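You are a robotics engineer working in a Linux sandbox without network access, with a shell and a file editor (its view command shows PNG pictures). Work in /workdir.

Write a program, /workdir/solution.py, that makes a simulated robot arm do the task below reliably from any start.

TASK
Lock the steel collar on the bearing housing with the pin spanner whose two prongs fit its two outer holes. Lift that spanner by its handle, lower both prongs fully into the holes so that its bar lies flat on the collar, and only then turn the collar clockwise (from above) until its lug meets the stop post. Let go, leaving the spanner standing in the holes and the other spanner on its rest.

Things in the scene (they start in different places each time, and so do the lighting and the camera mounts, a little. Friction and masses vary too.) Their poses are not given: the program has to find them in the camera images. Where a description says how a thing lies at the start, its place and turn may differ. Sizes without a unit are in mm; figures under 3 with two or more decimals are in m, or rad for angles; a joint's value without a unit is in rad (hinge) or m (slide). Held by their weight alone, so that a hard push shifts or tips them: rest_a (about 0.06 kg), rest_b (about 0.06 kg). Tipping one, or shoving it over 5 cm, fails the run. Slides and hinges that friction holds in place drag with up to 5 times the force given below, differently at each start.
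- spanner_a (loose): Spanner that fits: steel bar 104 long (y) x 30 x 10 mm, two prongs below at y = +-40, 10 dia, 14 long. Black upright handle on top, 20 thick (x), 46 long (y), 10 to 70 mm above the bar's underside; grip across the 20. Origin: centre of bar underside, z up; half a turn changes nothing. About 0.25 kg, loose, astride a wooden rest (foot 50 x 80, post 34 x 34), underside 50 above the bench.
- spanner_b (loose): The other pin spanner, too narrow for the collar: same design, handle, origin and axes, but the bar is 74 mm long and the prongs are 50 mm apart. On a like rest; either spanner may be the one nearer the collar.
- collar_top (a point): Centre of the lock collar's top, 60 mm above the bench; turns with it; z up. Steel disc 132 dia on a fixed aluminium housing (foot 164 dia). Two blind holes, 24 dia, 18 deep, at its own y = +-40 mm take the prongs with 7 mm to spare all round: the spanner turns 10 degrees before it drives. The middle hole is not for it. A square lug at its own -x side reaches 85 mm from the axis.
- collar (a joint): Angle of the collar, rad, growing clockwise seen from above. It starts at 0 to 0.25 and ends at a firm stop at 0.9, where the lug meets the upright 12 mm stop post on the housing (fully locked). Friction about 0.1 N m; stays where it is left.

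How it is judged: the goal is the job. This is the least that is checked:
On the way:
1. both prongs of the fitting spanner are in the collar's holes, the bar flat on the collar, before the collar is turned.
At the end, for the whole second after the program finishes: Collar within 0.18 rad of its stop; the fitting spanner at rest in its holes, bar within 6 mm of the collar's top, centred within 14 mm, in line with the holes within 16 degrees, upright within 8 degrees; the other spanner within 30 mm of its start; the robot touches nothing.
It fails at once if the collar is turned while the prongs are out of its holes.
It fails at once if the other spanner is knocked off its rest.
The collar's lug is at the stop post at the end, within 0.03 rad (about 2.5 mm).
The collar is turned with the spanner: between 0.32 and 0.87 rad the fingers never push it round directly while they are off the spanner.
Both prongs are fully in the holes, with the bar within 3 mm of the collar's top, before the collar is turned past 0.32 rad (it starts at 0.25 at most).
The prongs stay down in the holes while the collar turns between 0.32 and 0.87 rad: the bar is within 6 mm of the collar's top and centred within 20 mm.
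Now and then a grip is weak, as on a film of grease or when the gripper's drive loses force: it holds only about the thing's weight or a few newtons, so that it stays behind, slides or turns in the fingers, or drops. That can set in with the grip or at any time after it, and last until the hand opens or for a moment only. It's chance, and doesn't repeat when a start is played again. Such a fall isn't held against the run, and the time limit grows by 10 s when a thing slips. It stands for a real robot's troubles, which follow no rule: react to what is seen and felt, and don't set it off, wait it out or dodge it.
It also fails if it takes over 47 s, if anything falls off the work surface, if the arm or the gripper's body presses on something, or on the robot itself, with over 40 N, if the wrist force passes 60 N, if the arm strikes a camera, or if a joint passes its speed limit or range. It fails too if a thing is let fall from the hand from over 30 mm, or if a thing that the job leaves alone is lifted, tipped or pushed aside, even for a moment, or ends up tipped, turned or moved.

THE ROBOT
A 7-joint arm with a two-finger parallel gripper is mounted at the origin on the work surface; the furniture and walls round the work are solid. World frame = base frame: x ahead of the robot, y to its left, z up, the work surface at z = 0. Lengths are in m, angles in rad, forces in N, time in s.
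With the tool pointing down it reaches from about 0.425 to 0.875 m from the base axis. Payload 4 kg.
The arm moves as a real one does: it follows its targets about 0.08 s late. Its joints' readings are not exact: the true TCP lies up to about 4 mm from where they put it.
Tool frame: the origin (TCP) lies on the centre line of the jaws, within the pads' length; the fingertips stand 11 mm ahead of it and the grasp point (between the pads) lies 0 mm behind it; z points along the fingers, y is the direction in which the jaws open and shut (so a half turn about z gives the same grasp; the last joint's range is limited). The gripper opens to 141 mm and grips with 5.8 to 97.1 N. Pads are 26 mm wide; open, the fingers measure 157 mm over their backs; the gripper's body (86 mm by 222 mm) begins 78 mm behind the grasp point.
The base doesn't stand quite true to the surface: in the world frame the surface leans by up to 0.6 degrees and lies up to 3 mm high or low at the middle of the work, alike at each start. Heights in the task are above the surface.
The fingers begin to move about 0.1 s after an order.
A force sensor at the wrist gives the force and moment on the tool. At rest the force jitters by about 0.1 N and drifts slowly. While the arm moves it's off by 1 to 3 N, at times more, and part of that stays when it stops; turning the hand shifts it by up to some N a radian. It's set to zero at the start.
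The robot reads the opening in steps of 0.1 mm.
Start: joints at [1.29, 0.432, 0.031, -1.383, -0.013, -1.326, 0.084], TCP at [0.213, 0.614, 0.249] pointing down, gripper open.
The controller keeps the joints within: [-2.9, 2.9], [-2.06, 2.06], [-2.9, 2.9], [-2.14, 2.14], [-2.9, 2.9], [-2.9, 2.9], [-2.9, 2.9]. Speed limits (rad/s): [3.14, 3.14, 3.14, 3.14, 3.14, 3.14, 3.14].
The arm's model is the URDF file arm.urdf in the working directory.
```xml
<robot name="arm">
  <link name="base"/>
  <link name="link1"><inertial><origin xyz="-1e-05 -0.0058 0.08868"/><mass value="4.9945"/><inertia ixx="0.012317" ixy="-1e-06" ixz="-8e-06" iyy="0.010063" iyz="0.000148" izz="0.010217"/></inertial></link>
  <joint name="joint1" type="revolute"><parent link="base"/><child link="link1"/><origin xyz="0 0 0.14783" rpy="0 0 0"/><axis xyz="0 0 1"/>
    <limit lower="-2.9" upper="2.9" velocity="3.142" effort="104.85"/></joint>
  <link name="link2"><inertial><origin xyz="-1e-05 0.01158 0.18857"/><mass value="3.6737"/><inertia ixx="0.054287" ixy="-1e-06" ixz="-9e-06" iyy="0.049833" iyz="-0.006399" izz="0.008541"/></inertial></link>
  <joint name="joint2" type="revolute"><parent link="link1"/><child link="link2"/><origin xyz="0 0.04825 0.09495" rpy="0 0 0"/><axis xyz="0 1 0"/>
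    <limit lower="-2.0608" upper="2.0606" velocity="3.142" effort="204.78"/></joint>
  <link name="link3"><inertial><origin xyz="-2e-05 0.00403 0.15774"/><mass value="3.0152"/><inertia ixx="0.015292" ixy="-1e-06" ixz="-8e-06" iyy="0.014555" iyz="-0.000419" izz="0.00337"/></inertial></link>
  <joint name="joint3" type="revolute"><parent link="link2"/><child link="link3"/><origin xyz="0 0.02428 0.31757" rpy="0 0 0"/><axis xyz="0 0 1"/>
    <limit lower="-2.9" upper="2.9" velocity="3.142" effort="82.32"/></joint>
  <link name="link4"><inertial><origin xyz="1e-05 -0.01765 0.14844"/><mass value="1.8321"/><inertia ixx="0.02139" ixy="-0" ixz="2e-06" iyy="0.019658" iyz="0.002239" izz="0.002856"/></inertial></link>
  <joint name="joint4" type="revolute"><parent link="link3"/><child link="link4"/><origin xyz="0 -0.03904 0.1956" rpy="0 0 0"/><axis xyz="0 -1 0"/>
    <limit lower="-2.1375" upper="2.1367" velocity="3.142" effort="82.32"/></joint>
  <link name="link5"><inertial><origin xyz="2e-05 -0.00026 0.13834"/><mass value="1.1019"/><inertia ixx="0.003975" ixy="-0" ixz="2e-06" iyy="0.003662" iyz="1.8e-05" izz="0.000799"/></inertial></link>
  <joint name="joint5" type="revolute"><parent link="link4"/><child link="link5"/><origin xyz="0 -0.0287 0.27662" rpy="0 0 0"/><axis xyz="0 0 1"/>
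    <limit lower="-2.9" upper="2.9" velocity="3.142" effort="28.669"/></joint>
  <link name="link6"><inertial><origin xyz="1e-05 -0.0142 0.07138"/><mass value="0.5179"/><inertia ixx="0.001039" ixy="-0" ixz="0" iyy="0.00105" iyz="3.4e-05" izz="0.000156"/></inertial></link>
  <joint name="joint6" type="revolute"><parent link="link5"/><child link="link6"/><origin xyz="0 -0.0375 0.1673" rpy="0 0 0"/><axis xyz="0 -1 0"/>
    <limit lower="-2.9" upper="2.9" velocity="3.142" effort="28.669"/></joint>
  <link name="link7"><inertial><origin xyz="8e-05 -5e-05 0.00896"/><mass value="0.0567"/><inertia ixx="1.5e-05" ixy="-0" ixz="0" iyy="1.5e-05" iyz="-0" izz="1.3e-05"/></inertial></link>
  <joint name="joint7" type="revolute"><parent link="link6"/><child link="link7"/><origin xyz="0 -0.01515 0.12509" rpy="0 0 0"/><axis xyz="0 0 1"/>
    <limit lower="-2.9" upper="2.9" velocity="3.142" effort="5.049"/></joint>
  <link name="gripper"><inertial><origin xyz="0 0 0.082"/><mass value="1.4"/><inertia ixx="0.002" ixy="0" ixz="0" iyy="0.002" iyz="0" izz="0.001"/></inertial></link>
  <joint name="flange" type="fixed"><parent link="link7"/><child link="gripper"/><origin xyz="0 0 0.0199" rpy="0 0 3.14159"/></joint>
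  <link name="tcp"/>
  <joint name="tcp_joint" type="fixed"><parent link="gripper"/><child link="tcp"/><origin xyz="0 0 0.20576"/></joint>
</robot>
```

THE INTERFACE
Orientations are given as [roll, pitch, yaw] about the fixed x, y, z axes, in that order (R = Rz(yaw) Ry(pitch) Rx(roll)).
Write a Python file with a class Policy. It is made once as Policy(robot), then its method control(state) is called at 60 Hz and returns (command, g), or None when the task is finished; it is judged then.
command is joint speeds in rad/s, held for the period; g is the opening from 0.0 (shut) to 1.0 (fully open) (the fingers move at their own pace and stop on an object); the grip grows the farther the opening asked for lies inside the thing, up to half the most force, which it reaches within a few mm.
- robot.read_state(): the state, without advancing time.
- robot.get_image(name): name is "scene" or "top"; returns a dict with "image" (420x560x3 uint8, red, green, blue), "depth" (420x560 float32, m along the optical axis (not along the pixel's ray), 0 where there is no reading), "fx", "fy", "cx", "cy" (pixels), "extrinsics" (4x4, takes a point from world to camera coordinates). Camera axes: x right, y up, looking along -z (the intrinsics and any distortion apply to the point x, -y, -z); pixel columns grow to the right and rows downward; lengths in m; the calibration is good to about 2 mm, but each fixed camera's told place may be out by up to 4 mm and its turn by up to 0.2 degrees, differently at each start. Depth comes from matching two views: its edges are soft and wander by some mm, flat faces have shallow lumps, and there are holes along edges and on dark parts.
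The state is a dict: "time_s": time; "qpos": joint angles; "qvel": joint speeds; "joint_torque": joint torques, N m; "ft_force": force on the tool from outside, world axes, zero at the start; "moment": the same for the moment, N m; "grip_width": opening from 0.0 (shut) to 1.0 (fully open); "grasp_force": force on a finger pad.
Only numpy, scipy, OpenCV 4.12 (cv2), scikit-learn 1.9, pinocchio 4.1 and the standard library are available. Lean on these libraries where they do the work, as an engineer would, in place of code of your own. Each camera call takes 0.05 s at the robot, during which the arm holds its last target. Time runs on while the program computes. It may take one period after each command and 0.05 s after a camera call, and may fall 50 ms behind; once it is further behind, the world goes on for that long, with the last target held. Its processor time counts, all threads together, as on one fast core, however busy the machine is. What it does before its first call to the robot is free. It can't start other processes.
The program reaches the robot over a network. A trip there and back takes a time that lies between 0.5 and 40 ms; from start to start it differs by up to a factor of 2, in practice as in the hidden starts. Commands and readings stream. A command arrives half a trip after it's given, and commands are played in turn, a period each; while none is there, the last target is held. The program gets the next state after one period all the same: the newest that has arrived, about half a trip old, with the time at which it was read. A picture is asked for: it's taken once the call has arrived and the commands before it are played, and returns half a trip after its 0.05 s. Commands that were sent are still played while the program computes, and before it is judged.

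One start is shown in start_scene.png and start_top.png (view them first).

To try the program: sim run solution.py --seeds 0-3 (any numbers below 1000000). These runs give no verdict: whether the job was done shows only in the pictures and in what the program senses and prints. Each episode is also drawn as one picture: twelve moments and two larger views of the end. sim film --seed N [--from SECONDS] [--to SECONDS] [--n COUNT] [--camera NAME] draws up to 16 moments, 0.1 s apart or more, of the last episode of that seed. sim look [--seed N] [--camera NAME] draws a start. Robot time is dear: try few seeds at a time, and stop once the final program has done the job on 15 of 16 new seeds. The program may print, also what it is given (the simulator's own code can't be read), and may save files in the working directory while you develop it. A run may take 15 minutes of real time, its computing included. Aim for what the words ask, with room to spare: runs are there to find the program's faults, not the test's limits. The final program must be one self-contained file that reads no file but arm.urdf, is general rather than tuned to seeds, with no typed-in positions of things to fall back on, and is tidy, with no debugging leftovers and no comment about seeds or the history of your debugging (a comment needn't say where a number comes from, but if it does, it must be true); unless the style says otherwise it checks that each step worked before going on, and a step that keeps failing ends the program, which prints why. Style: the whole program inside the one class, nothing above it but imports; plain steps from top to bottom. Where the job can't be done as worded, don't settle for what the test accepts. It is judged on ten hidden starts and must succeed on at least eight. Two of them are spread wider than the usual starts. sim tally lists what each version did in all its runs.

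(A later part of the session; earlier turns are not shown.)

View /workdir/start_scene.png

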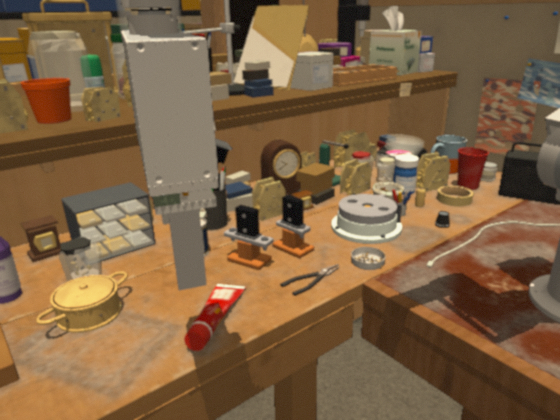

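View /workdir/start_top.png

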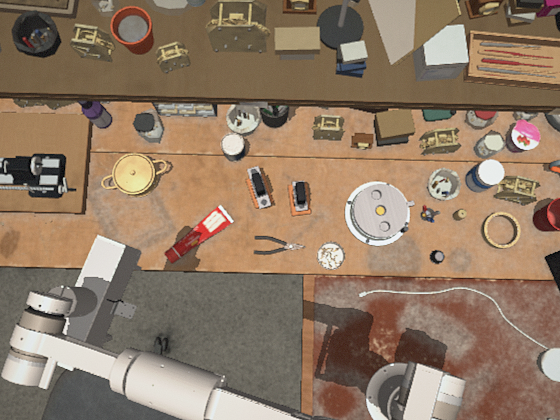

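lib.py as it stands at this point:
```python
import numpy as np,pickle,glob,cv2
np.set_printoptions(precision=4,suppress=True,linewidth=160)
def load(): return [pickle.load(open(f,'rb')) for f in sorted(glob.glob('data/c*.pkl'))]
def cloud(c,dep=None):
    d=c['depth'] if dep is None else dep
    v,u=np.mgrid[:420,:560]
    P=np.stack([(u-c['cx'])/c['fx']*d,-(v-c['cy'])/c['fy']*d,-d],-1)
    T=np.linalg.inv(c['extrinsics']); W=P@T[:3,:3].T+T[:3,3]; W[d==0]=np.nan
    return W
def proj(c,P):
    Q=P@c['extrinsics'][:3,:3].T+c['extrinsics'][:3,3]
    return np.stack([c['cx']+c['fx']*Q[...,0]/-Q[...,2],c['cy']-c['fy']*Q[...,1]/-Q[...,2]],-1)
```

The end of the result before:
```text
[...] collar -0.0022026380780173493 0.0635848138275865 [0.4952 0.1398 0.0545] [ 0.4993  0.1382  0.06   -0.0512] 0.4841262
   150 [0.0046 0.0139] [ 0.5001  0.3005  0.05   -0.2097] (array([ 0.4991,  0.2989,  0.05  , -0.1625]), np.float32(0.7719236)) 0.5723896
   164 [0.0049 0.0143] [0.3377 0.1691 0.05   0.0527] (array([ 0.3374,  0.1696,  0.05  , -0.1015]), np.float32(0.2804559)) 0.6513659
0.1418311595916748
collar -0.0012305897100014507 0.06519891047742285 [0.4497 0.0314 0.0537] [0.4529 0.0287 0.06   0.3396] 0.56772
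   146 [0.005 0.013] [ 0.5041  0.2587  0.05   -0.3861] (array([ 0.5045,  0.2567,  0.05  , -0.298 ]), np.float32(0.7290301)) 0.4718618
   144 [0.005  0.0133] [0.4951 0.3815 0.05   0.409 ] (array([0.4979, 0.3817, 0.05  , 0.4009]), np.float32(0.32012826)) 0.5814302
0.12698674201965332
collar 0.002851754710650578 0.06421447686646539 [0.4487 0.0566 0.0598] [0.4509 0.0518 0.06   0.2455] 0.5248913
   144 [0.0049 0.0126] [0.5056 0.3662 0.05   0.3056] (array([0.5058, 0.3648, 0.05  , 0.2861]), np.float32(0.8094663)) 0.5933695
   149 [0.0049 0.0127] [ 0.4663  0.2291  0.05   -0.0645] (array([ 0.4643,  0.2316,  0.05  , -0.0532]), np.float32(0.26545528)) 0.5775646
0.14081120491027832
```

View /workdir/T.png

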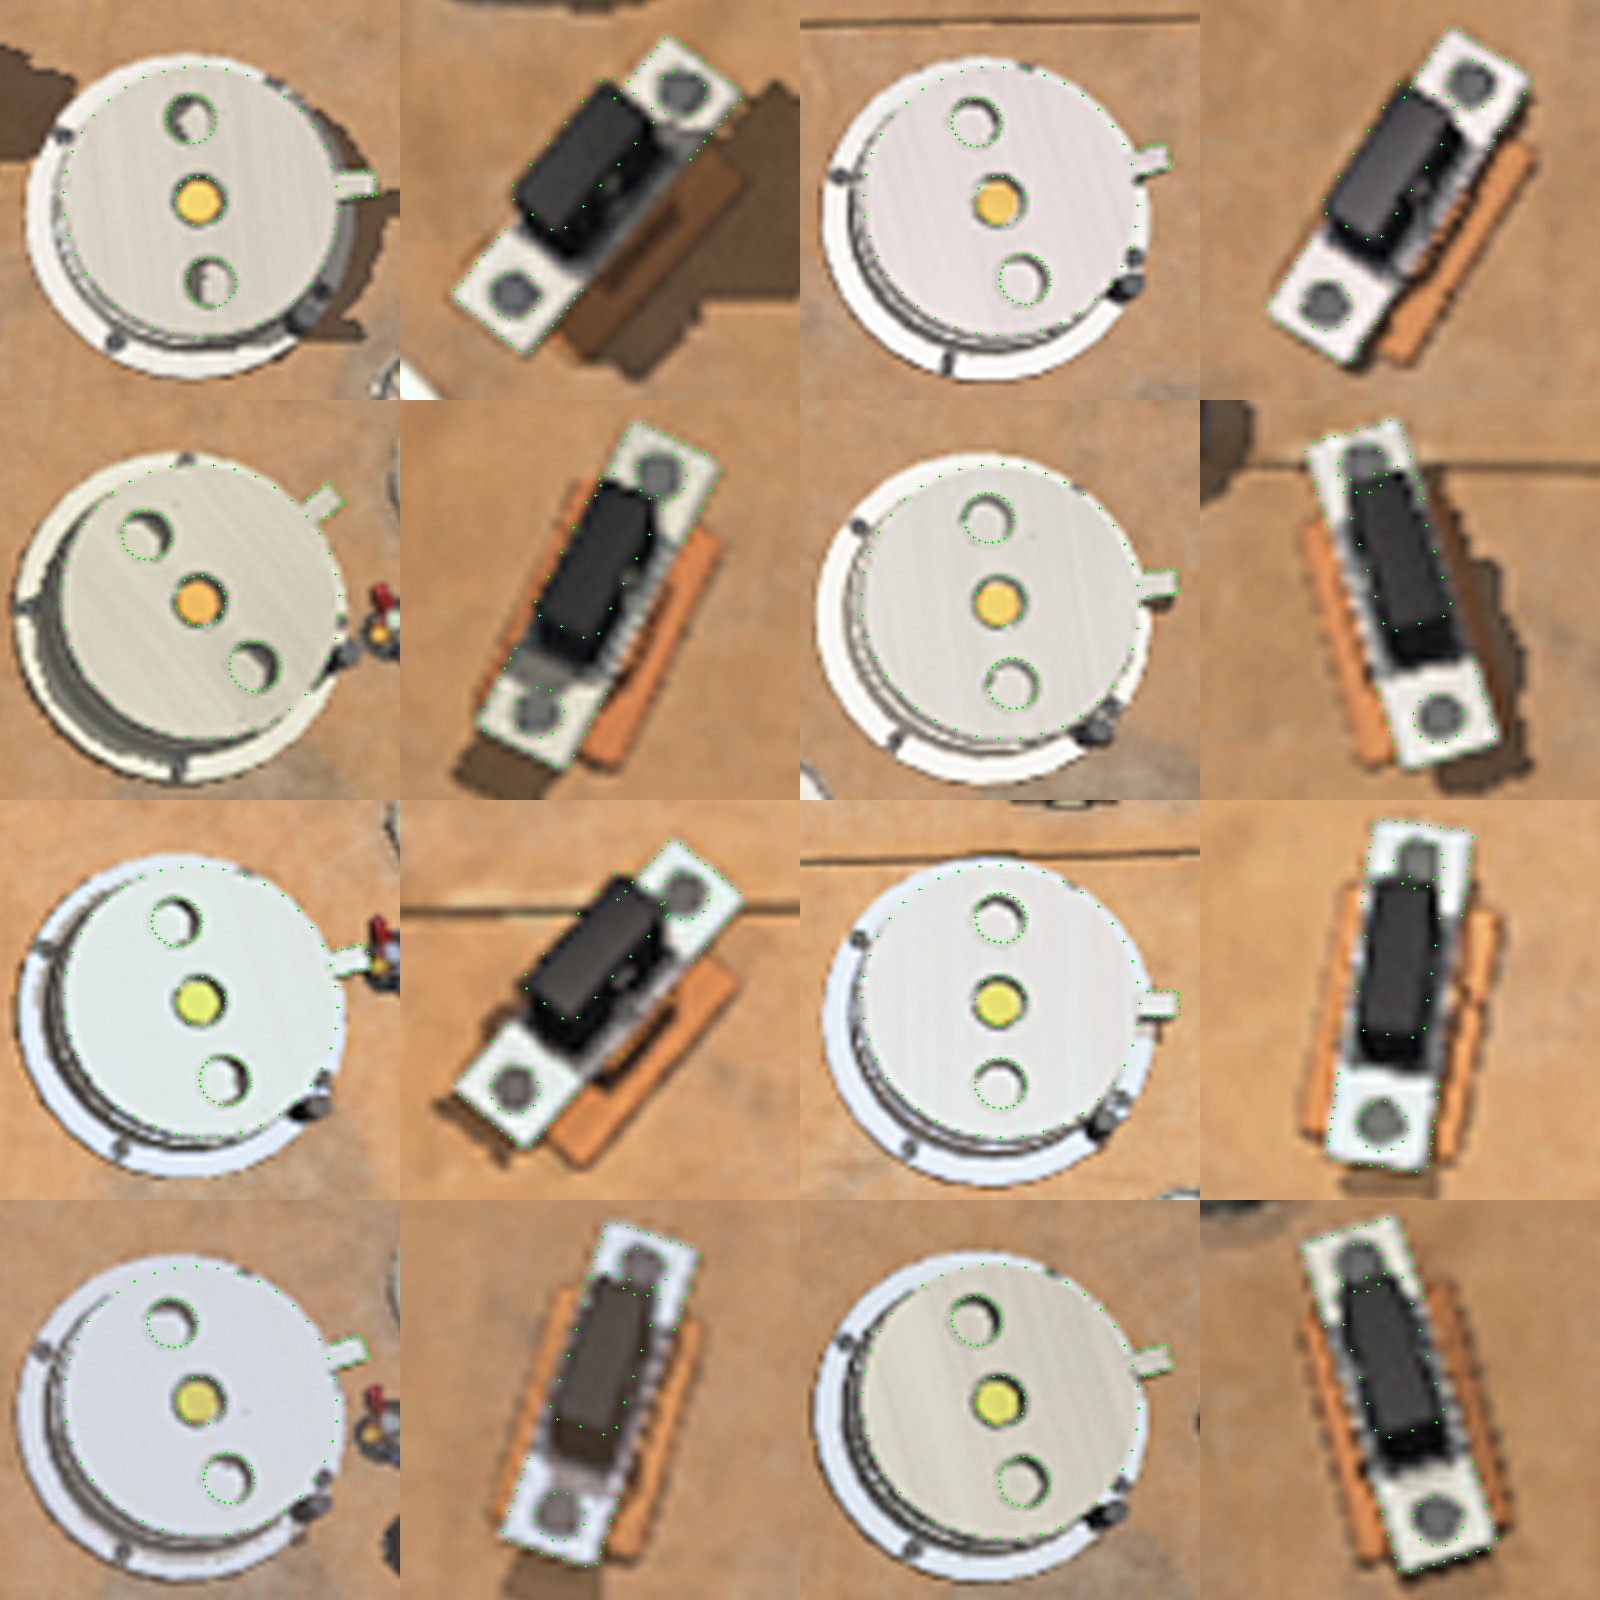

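```bash
cd /workdir; cat > p1.py <<'E'
import cv2, numpy as np, pinocchio as pin, pickle, os, time
from scipy import ndimage as ni
np.set_printoptions(precision=4,suppress=True,linewidth=160)
E
sed -n '/^def cloud/,$p' lib.py >> p1.py; sed -n '/^def line/,/^tiles=/p' v.py >> p1.py; cat >> p1.py <<'E'
class Policy:
    def __init__(s,robot):
        s.r=robot;s.m=pin.buildModelFromUrdf('arm.urdf');s.d=s.m.createData();s.f=s.m.getFrameId('tcp');s.gen=s.job();s.log=[];s.pics={};s.g=1;s.tag=''
    def control(s,st):
        s.st=st;c=next(s.gen,None)
        if c is None: pickle.dump((s.log,s.pics),open('/workdir/data/r_%d.pkl'%os.getpid(),'wb'))
        else: s.log.append((s.tag,st,s.pose.copy(),s.fk(st['qpos']).homogeneous))
        return c
    def fk(s,q):
        pin.framesForwardKinematics(s.m,s.d,q);return s.d.oMf[s.f].copy()
    def step(s,p):
        R=pin.rpy.rpyToMatrix(np.pi,p[4],p[3]);q=s.q.copy()
        for _ in range(2):
            M=s.fk(q);e=np.r_[p[:3]-M.translation,pin.log3(R@M.rotation.T)]
            J=pin.computeFrameJacobian(s.m,s.d,q,s.f,pin.LOCAL_WORLD_ALIGNED);J[:,2]=0
            q+=np.linalg.lstsq(J,e,rcond=None)[0]
        v=np.clip((q-s.q)*60,-2.5,2.5);s.q=s.q+v/60;s.pose=p.copy()
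        yield v,s.g
    def move(s,p,T):
        p0=s.pose.copy()
        for u in np.linspace(0,1,int(T*60)+1)[1:]: yield from s.step(p0+(np.array(p)-p0)*u**3*(10-15*u+6*u*u))
    def wait(s,T): yield from s.move(s.pose,T)
    def snap(s,k): s.pics[k]=({n:s.r.get_image(n) for n in('top','scene')},s.st)
    def job(s):
        s.q=s.st['qpos'].copy();M=s.fk(s.q);s.pose=np.r_[M.translation,np.arctan2(M.rotation[1,0],M.rotation[0,0]),0]
        top=[s.r.get_image('top') for _ in range(3)]
        c=top[0];im=np.mean([x['image'] for x in top],0).astype(np.float32);c['L']=np.log(im[...,2]+20)
        dep=np.array([x['depth'] for x in top]);dep=dep.sum(0)/np.maximum((dep>0).sum(0),1)
        W=cloud(c,dep);r=np.hypot(W[...,0],W[...,1]);z=W[...,2]
        ok=(r>.25)&(r<.9);z0=np.median(z[ok&(abs(z)<.015)]);h=z-z0
        m=(ok&(abs(h-.055)<.02)).astype(np.uint8)
        m=cv2.morphologyEx(m,cv2.MORPH_CLOSE,np.ones((3,3)))
        dist=cv2.distanceTransform(m,cv2.DIST_L2,5)*dep/c['fx']
        i=np.unravel_index(dist.argmax(),dist.shape); p=W[i]
        k=(m>0)&(np.hypot(W[...,0]-p[0],W[...,1]-p[1])<.075);p=W[k].mean(0)
        C,sc=fit(c,collar,np.r_[p[:2],.06,0],.009,np.pi,61)
        lab,n=ni.label(ok&(abs(h-.115)<.022)&(im.max(-1)<110));L=[]
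        for j in range(1,n+1):
            Q=W[lab==j]
            if 40<len(Q)<400:
                w,V=np.linalg.eigh(np.cov(Q[:,:2].T));p=np.r_[Q[:,:2].mean(0),.05,np.arctan(V[1,1]/V[0,1])]
                L.append(fit(c,spanner(52,40),p,.009,.4,11))
        S=max(L,key=lambda a:a[1])[0];print(C,S);s.pics['CS']=(C,S)
        s.g=.45;s.tag='approach'
        yield from s.move([S[0],S[1],.17,S[3],0],1.8)
        yield from s.move([S[0],S[1],.08,S[3],0],.9)
        yield from s.wait(.2);s.snap('pre');s.tag='close'
        for g in np.linspace(.45,0,60): s.g=g;yield from s.step(s.pose)
        yield from s.wait(.4);s.tag='lift'
        yield from s.move([S[0],S[1],.185,S[3],0],1.);yield from s.wait(.3);s.snap('lift');s.tag='carry'
        yield from s.move([C[0],C[1],.185,C[3],0],1.5)
        yield from s.move([C[0],C[1],.115,C[3],0],.8);yield from s.wait(.3);s.snap('hover');s.tag='down'
        f0=s.st['ft_force'].copy()
        while s.st['ft_force'][2]-f0[2]<5 and s.pose[2]>.08: yield from s.step(s.pose-[0,0,.012/60,0,0])
        yield from s.wait(.3);s.snap('seat');s.tag='turn';print(s.pose)
        m0=s.st['moment'][2]
        if s.pose[2]<.096:
            while s.st['moment'][2]-m0<.9 and s.pose[3]>C[3]-1.25: yield from s.step(s.pose-[0,0,0,.3/60,0])
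            s.tag='hold';yield from s.wait(.3);s.snap('stop')
            yield from s.move(s.pose+[0,0,0,.1,0],.5)
        s.g=.45;s.tag='open';yield from s.wait(.6)
        yield from s.move(s.pose+[0,0,.1,0,0],.8)
        yield from s.move([.25,.45,.25,.8,0],1.8);yield from s.wait(.2);s.snap('end')
E
sim run p1.py --seeds 1-2; ls pics data
```

```text
seed 1: ran (20.72 s, 0.1 s of it while the program computed)
  peaks (forces smoothed over 0.04 s; joint_speed as a share of its limit): {'wrist_N': 11.31, 'joint_speed': 0.64}
  printed:
    [0.4511 0.0378 0.06   0.6465] [ 0.4948  0.3017  0.05   -0.4888]
    [0.4511 0.0378 0.0898 0.6465 0.    ]
seed 2: ran (20.52 s, 0.14 s of it while the program computed)
  peaks (forces smoothed over 0.04 s; joint_speed as a share of its limit): {'wrist_N': 19.94, 'joint_speed': 0.45}
  printed:
    [0.4426 0.1449 0.06   0.0717] [ 0.5014  0.3845  0.05   -0.707 ]
    [0.4426 0.1449 0.09   0.0717 0.    ]
seed 1 drawn, picture: /workdir/pics/film_10_1.png
seed 2 drawn, picture: /workdir/pics/film_10_2.png
2 run
data:
c00_909.pkl
c01_910.pkl
c02_907.pkl
c03_908.pkl
c04_945.pkl
c05_942.pkl
c06_948.pkl
c07_951.pkl
r_1132.pkl
r_1134.pkl

pics:
film_10_1.png
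film_10_2.png
```

View /workdir/pics/film_10_2.png

```bash
cd /workdir; python3 -c "import matplotlib" ; cat > plot.py <<'E'
from lib import *
import sys
def panel(t,Y,name,tags,W=1600,H=170):
    im=np.full((H,W,3),255,np.uint8);Y=np.array(Y).reshape(len(t),-1);lo,hi=Y.min(),Y.max()+1e-9
    X=((t-t[0])/(t[-1]-t[0])*(W-1)).astype(int)
    for i in range(1,len(t)):
        if tags[i]!=tags[i-1]: cv2.line(im,(X[i],0),(X[i],H),(200,200,200));cv2.putText(im,'%s %.1f'%(tags[i],t[i]),(X[i],H-4-12*(i%3)),0,.35,(0,0,0))
    if lo<0<hi: y=int(H-5-(0-lo)/(hi-lo)*(H-10));im[y]=200
    for k in range(Y.shape[1]): cv2.polylines(im,[np.c_[X,H-5-(Y[:,k]-lo)/(hi-lo)*(H-10)].astype(np.int32)],False,[(0,0,255),(0,160,0),(255,0,0)][k%3])
    cv2.putText(im,'%s %.4g..%.4g'%(name,lo,hi),(3,14),0,.5,(0,0,0));im[-1]=0;return im
def plot(log):
    t=np.array([l[1]['time_s'] for l in log]);tg=[l[0] for l in log];g=lambda k:np.array([l[1][k] for l in log])
    return np.vstack([panel(t,g('ft_force'),'F',tg),panel(t,g('moment'),'M',tg),panel(t,np.c_[np.clip(g('grip_width')*141,0,45),g('grasp_force')],'w,gf',tg),panel(t,[np.clip((l[3][:3,3]-l[2][:3])*1000,-3,3) for l in log],'err',tg),panel(t,[(np.clip((np.arctan2(l[3][1,0],l[3][0,0])-l[2][3]+np.pi)%(2*np.pi)-np.pi,-.1,.1),l[2][2]) for l in log],'yawerr,z',tg)])
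if __name__=='__main__':
    cv2.imwrite('S.png',np.vstack([plot(pickle.load(open(f,'rb'))[0]) for f in sys.argv[1:]]))
E
python3 plot.py data/r_*.pkl
cat > v2.py <<'E'
from lib import *
rows=[]
for f in sorted(glob.glob('data/r_*.pkl')):
    log,P=pickle.load(open(f,'rb'));C,S=P['CS']
    for n in('top','scene'):
        row=[]
        for k in('pre','lift','hover','stop','end'):
            c=P[k][0][n];p=np.r_[S[:2],.08] if k=='pre' else np.r_[S[:2],.18] if k=='lift' else np.r_[C[:2],.08]
            u=proj(c,p);s=3.5
            row.append(cv2.warpAffine(c['image'],np.array([[s,0,180-s*u[0]],[0,s,180-s*u[1]]]),(360,360),flags=cv2.INTER_CUBIC)[...,::-1])
        rows.append(np.hstack(row))
cv2.imwrite('T.png',np.vstack(rows))
E
python3 v2.py
```

View /workdir/S.png

View /workdir/T.png

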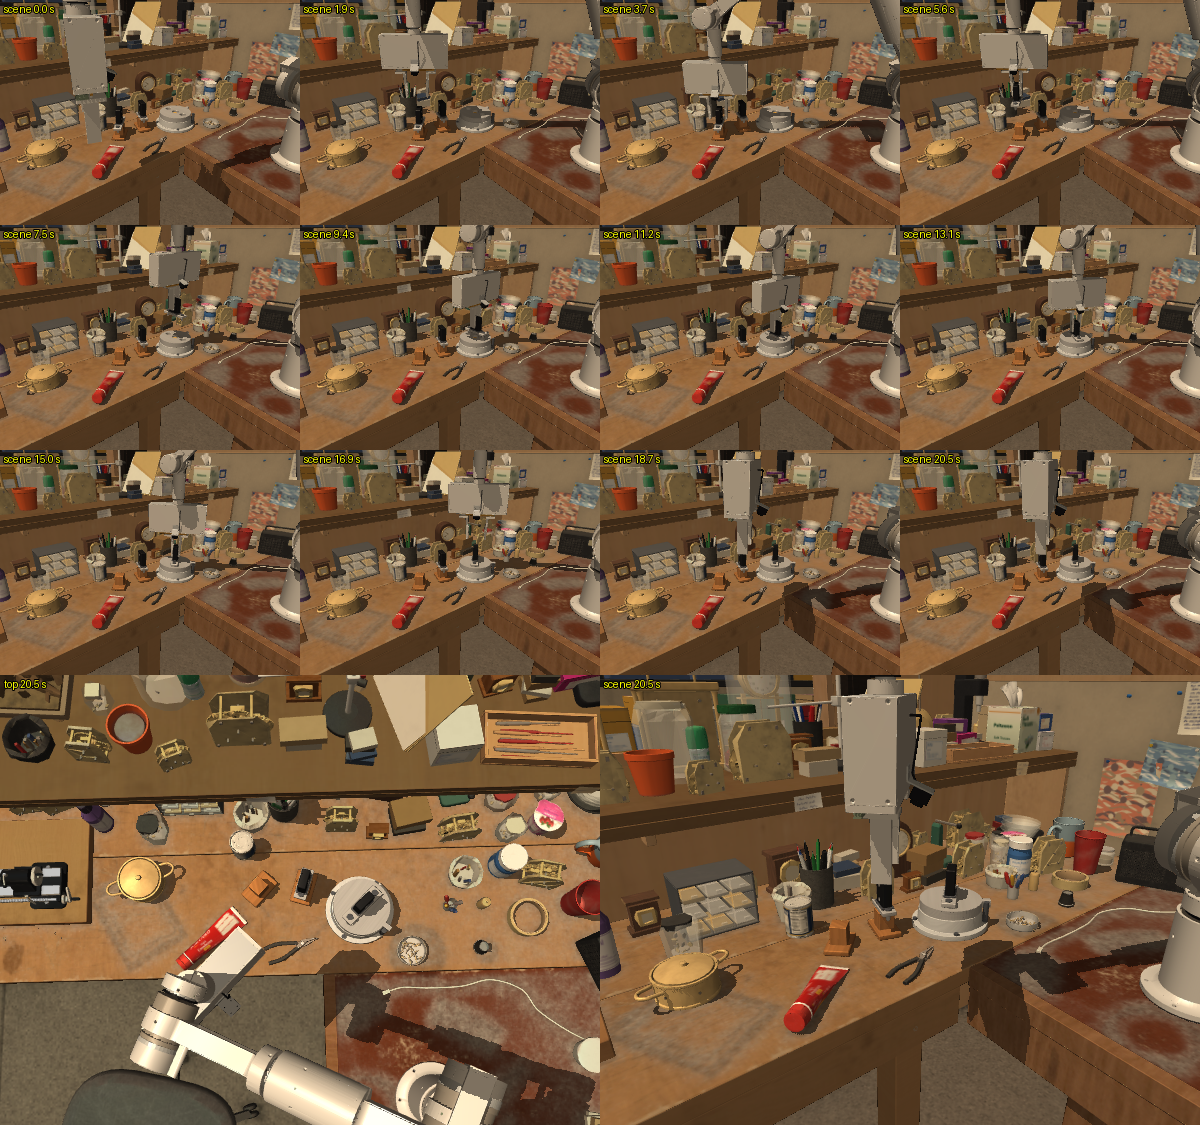

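```text
Traceback (most recent call last):
  File "<string>", line 1, in <module>
    import matplotlib
ModuleNotFoundError: No module named 'matplotlib'
```

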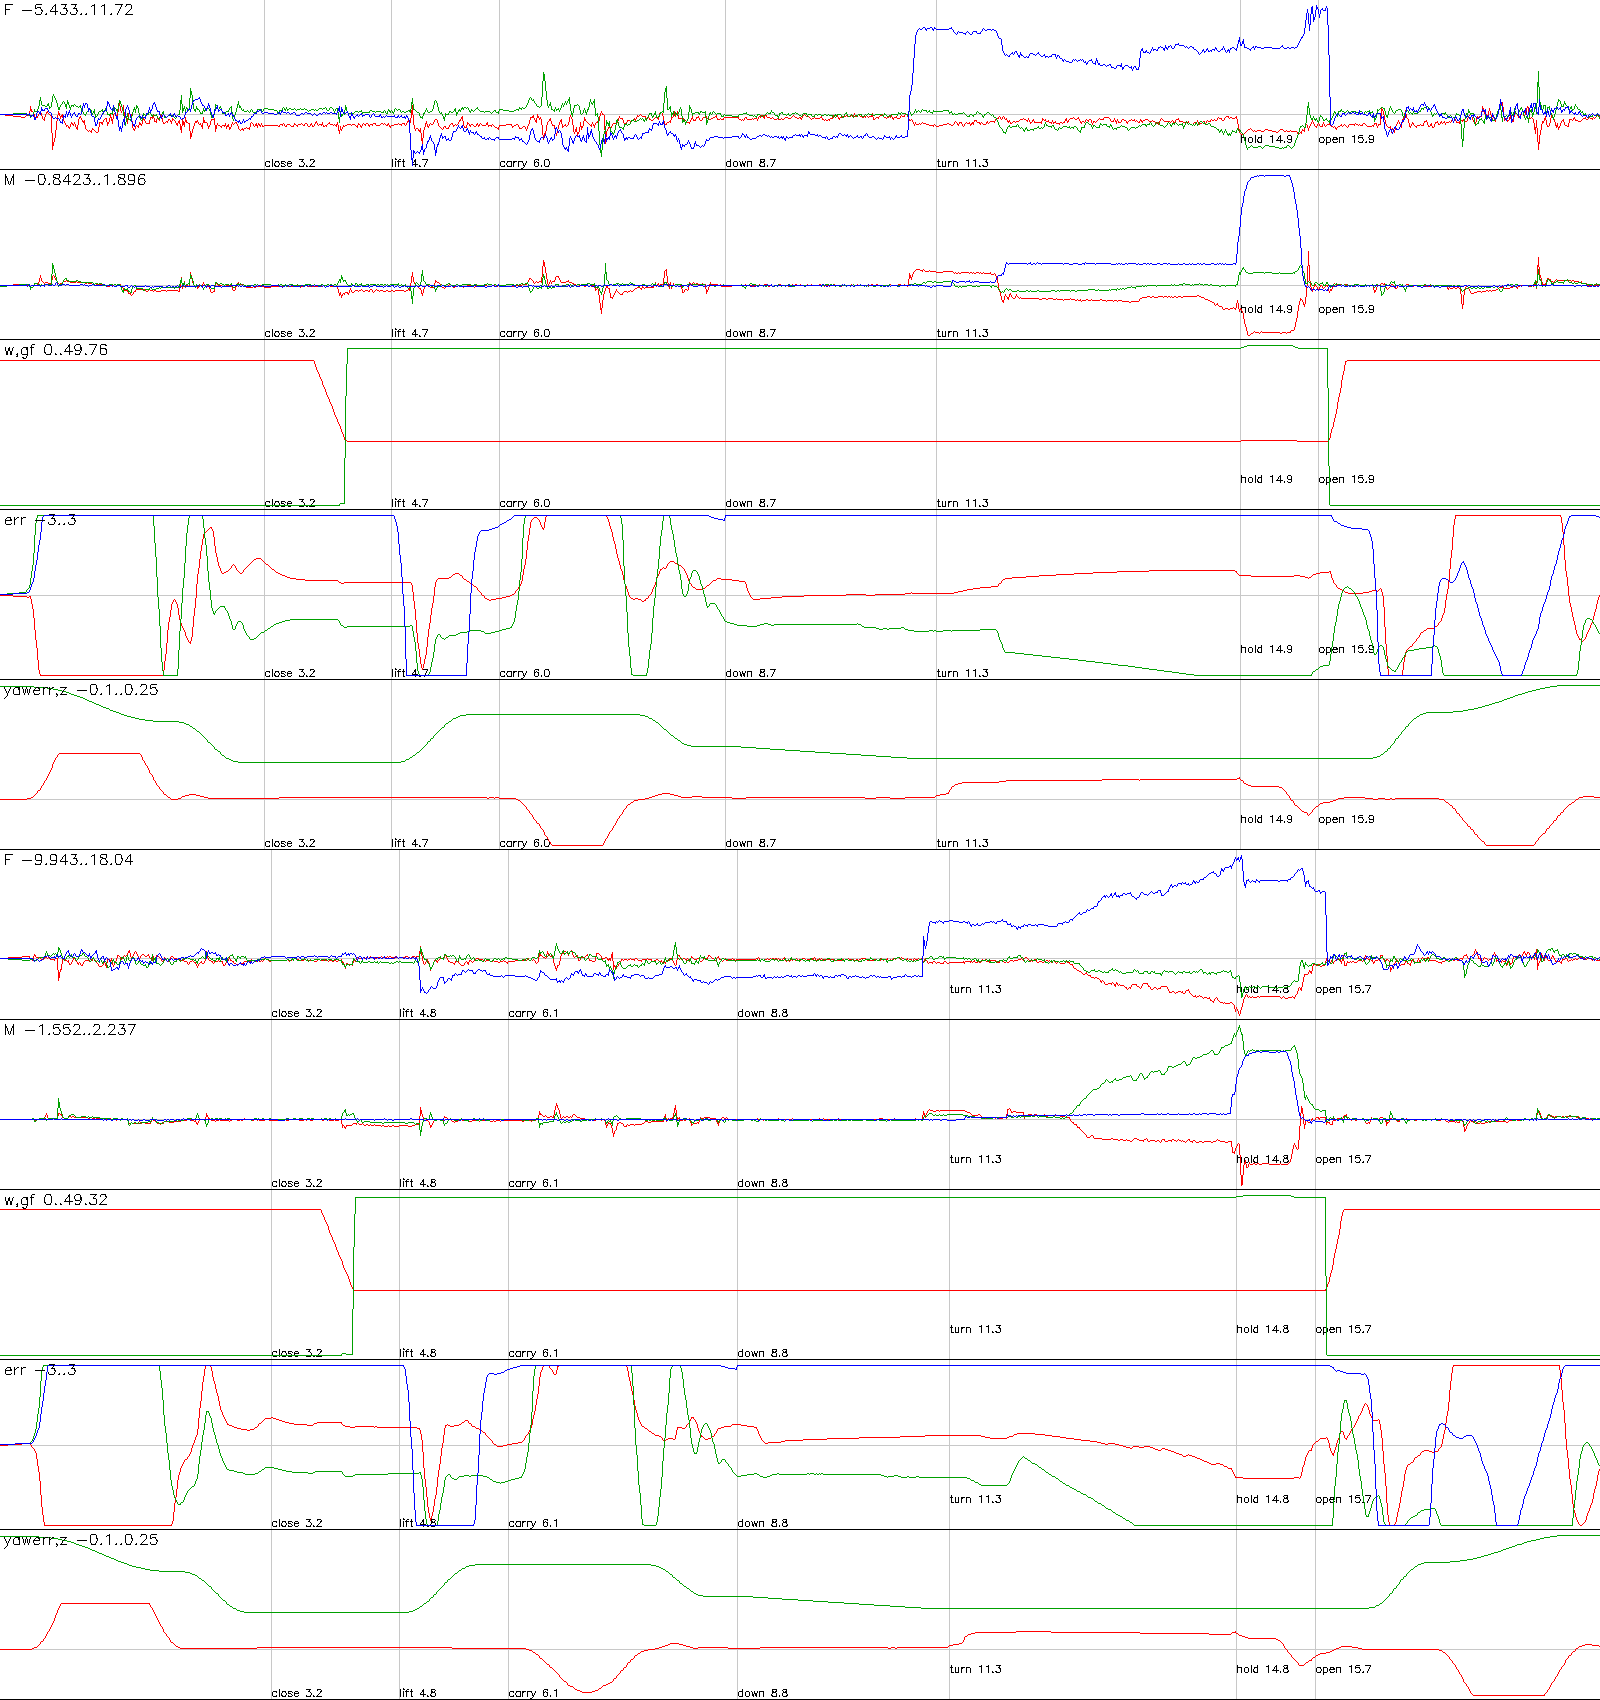

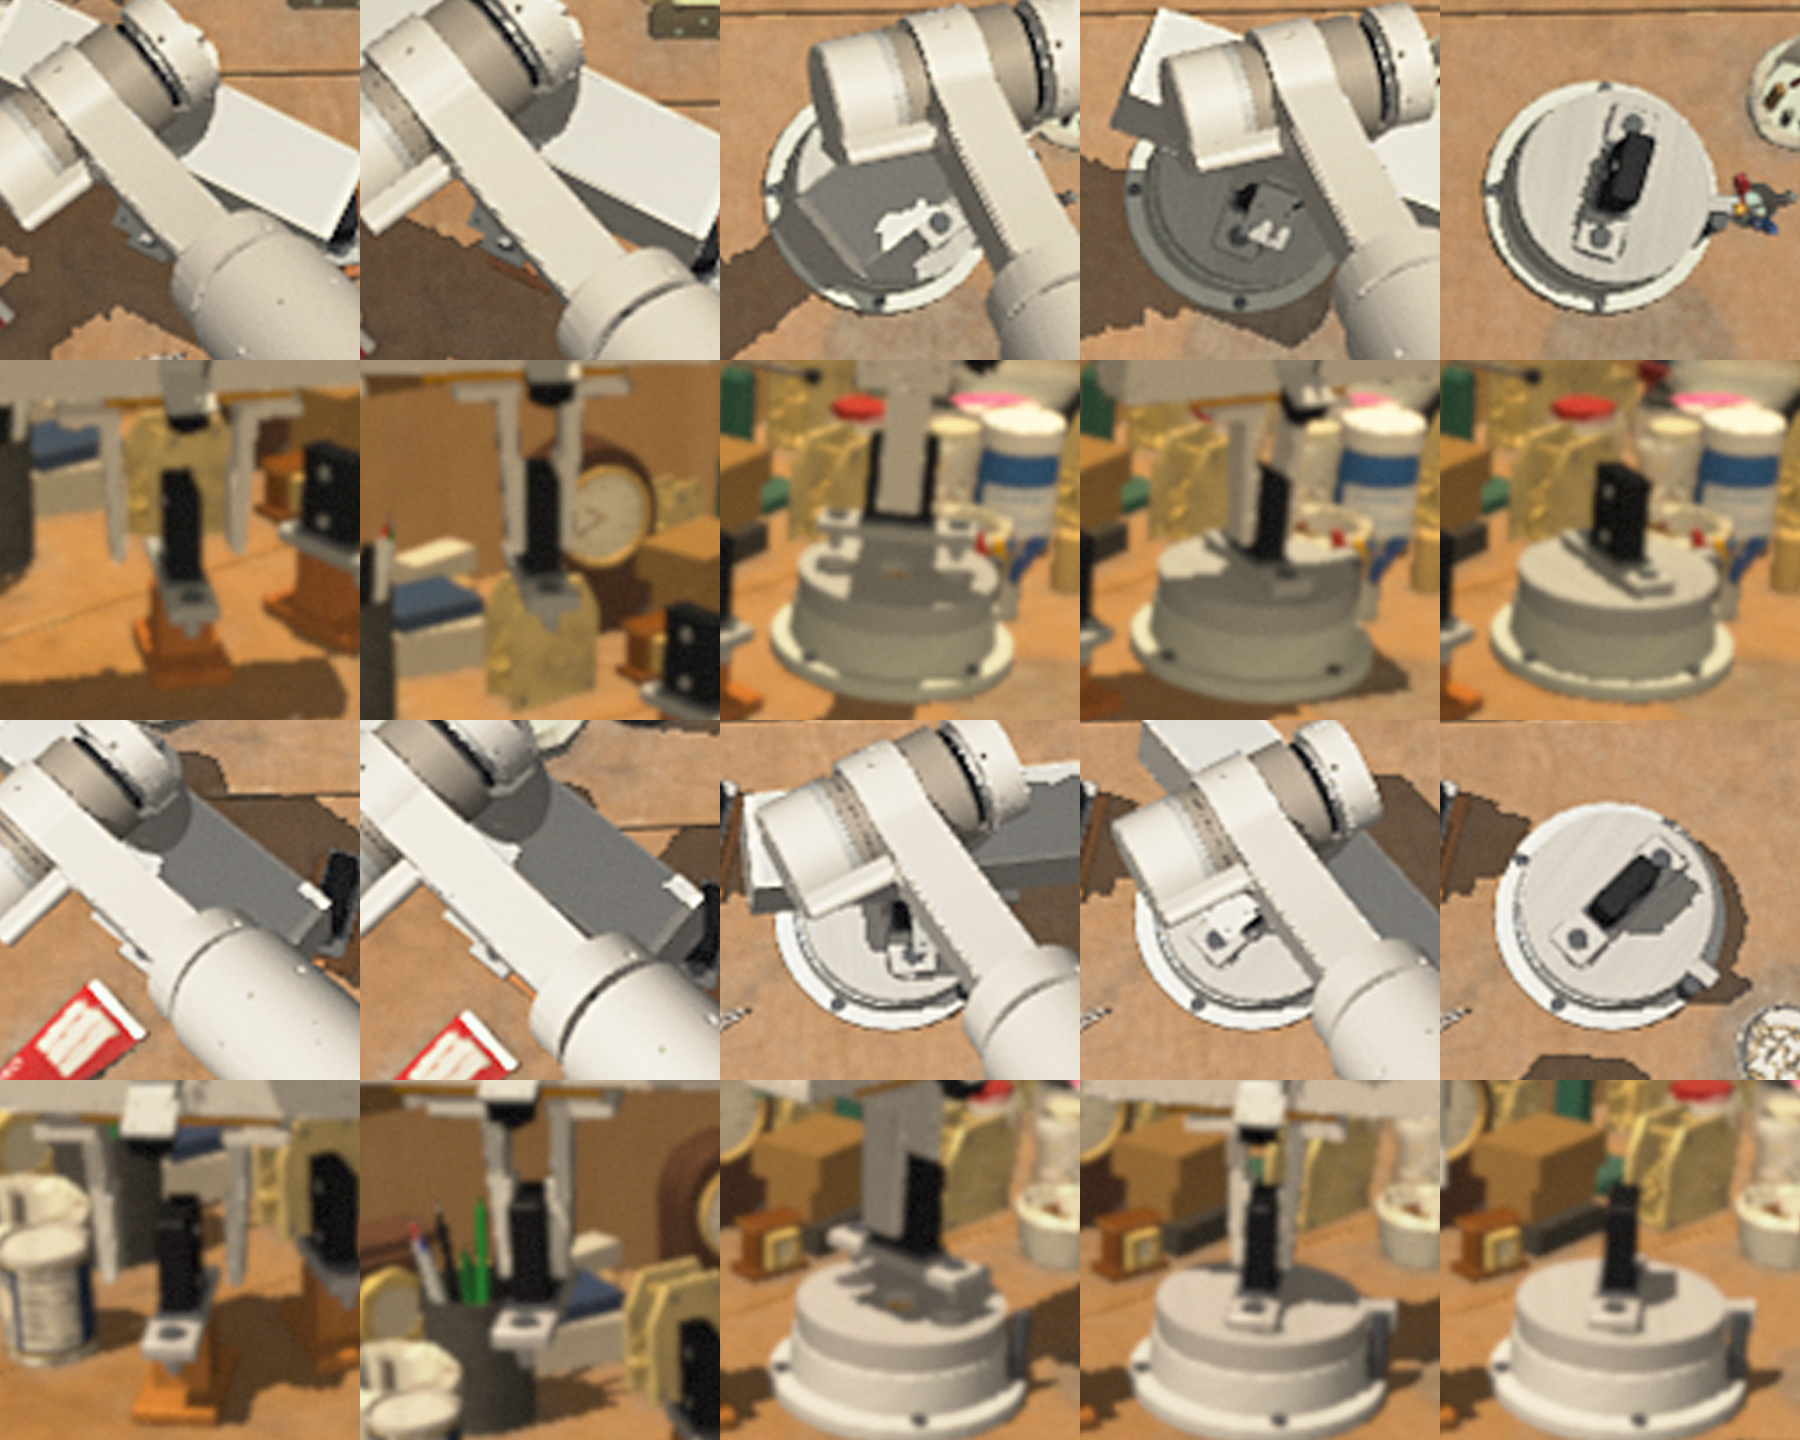

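```bash
cd /workdir; cat > v3.py <<'E'
from lib import *
import pinocchio as pin
exec(open('v.py').read().split('tiles=[]')[0].split('D=load()')[1])
m=pin.buildModelFromUrdf('arm.urdf');da=m.createData()
def fk(q): pin.framesForwardKinematics(m,da,q);return da.oMf[m.getFrameId('tcp')].copy()
tiles=[]
def body(c,q,hw,hl,zt,draw=False):
    M=fk(q);E=both(np.r_[line([hw,-hl+4,-zt],[hw,hl-4,-zt],[1,0,0],50),line([-hw+3,hl,-zt],[hw-3,hl,-zt],[0,1,0],25)])
    P=E[:,:3]/1000@M.rotation.T+M.translation;N=E[:,3:]@M.rotation.T
    W=cloud(c);uv=np.round(proj(c,P-.008*N)).astype(int).clip(0,[559,419]);k=abs(W[uv[:,1],uv[:,0],2]-P[:,2])<.03
    P,N=P[k],N[k];L=np.log(c['image'].astype(np.float32)+20)
    o=np.zeros(3)
    for r in(.01,.002):
        g=np.stack(np.meshgrid(np.linspace(-r,r,15),np.linspace(-r,r,15),[0]),-1).reshape(-1,1,3)+o
        a,b=[cv2.remap(L,proj(c,P+g+s*N).astype(np.float32),None,cv2.INTER_LINEAR) for s in(-.0012,.0012)]
        sc=np.tanh(np.linalg.norm(a-b,axis=-1)/.7).mean(1);o=g[sc.argmax(),0]
    if draw:
        u=proj(c,P.mean(0));s=3;t=cv2.warpAffine(c['image'],np.array([[s,0,225-s*u[0]],[0,s,225-s*u[1]]]),(450,450),flags=cv2.INTER_CUBIC)[...,::-1].copy()
        for w in proj(c,P+o): cv2.circle(t,tuple(np.round((w-u)*s+225).astype(int)),1,(0,255,0),-1)
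        tiles.append(t)
    return o,sc.max(),k.sum()
S=[(d['top'][0],d['state']['qpos']) for d in load()]
R=[pickle.load(open(f,'rb')) for f in sorted(glob.glob('data/r_*.pkl'))]
S2=[(P[k][0]['top'],P[k][1]['qpos']) for _,P in R for k in('pre','lift','hover','stop')]
for hw in(24,25,26,27,28): print(hw,[round(float(np.mean([body(c,q,hw,hl,206)[1] for c,q in S+S2])),3) for hl in(109,110,111,112)])
for c,q in S+S2: o,sc,k=body(c,q,26,111,206,True);print(o*1000,sc,k)
for log,P in R:
    c=P['end'][0]['top'];c['L']=np.log(c['image'][...,2].astype(np.float32)+20)
    l=[l for l in log if l[0]=='open'][0];M=l[3];y=np.arctan2(M[1,0],M[0,0]);p,sc=fit(c,spanner(52,40),np.r_[M[:2,3],.06,y],.009,.2,7)
    print('end',(p[:2]-M[:2,3])*1000,y,p[3],sc,'vs collar',(p[:2]-P['CS'][0][:2])*1000,M[2,3],[l for l in log if l[0]=='close'][-1][3][2,3])
cv2.imwrite('T.png',np.vstack([np.hstack(tiles[i:i+4]) for i in range(0,len(tiles),4)]))
E
python3 v3.py
```

View /workdir/T.png

```text
24 [0.56, 0.564, 0.594, 0.575]
25 [0.571, 0.574, 0.604, 0.588]
26 [0.653, 0.658, 0.689, 0.674]
27 [0.713, 0.721, 0.752, 0.742]
28 [0.663, 0.671, 0.701, 0.693]
[5.4286 1.7143 0.    ] 0.7402902 94
[ 2.2857 -1.4286  0.    ] 0.6555362 83
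[0.     4.2857 0.    ] 0.767965 86
[6.     1.4286 0.    ] 0.6197774 81
[2.5714 0.     0.    ] 0.80030465 89
[0.     1.1429 0.    ] 0.82520986 85
[1.7143 0.     0.    ] 0.7828092 82
[1.7143 0.5714 0.    ] 0.8045716 84
[0.     3.4286 0.    ] 0.5692888 84
[-0.2857  3.4286  0.    ] 0.6557407 67
[-0.8571  3.1429  0.    ] 0.6429954 79
[-0.5714  3.4286  0.    ] 0.6472605 64
[7.1429 0.2857 0.    ] 0.6612684 71
[6.5714 0.     0.    ] 0.67248535 76
[ 4.8571 -0.5714  0.    ] 0.582526 69
[ 6.2857 -0.2857  0.    ] 0.60249335 68
end [0.72  3.192] -0.3268275962800444 -0.3268275962800444 0.36973053 vs collar [1.5314 0.4504] 0.09367941773387214 0.0830762410828125
end [1.8   4.992] -0.8335340712925526 -0.8383566021567501 0.40534902 vs collar [1.8981 0.1422] 0.09369862258031333 0.08332700972151355
```

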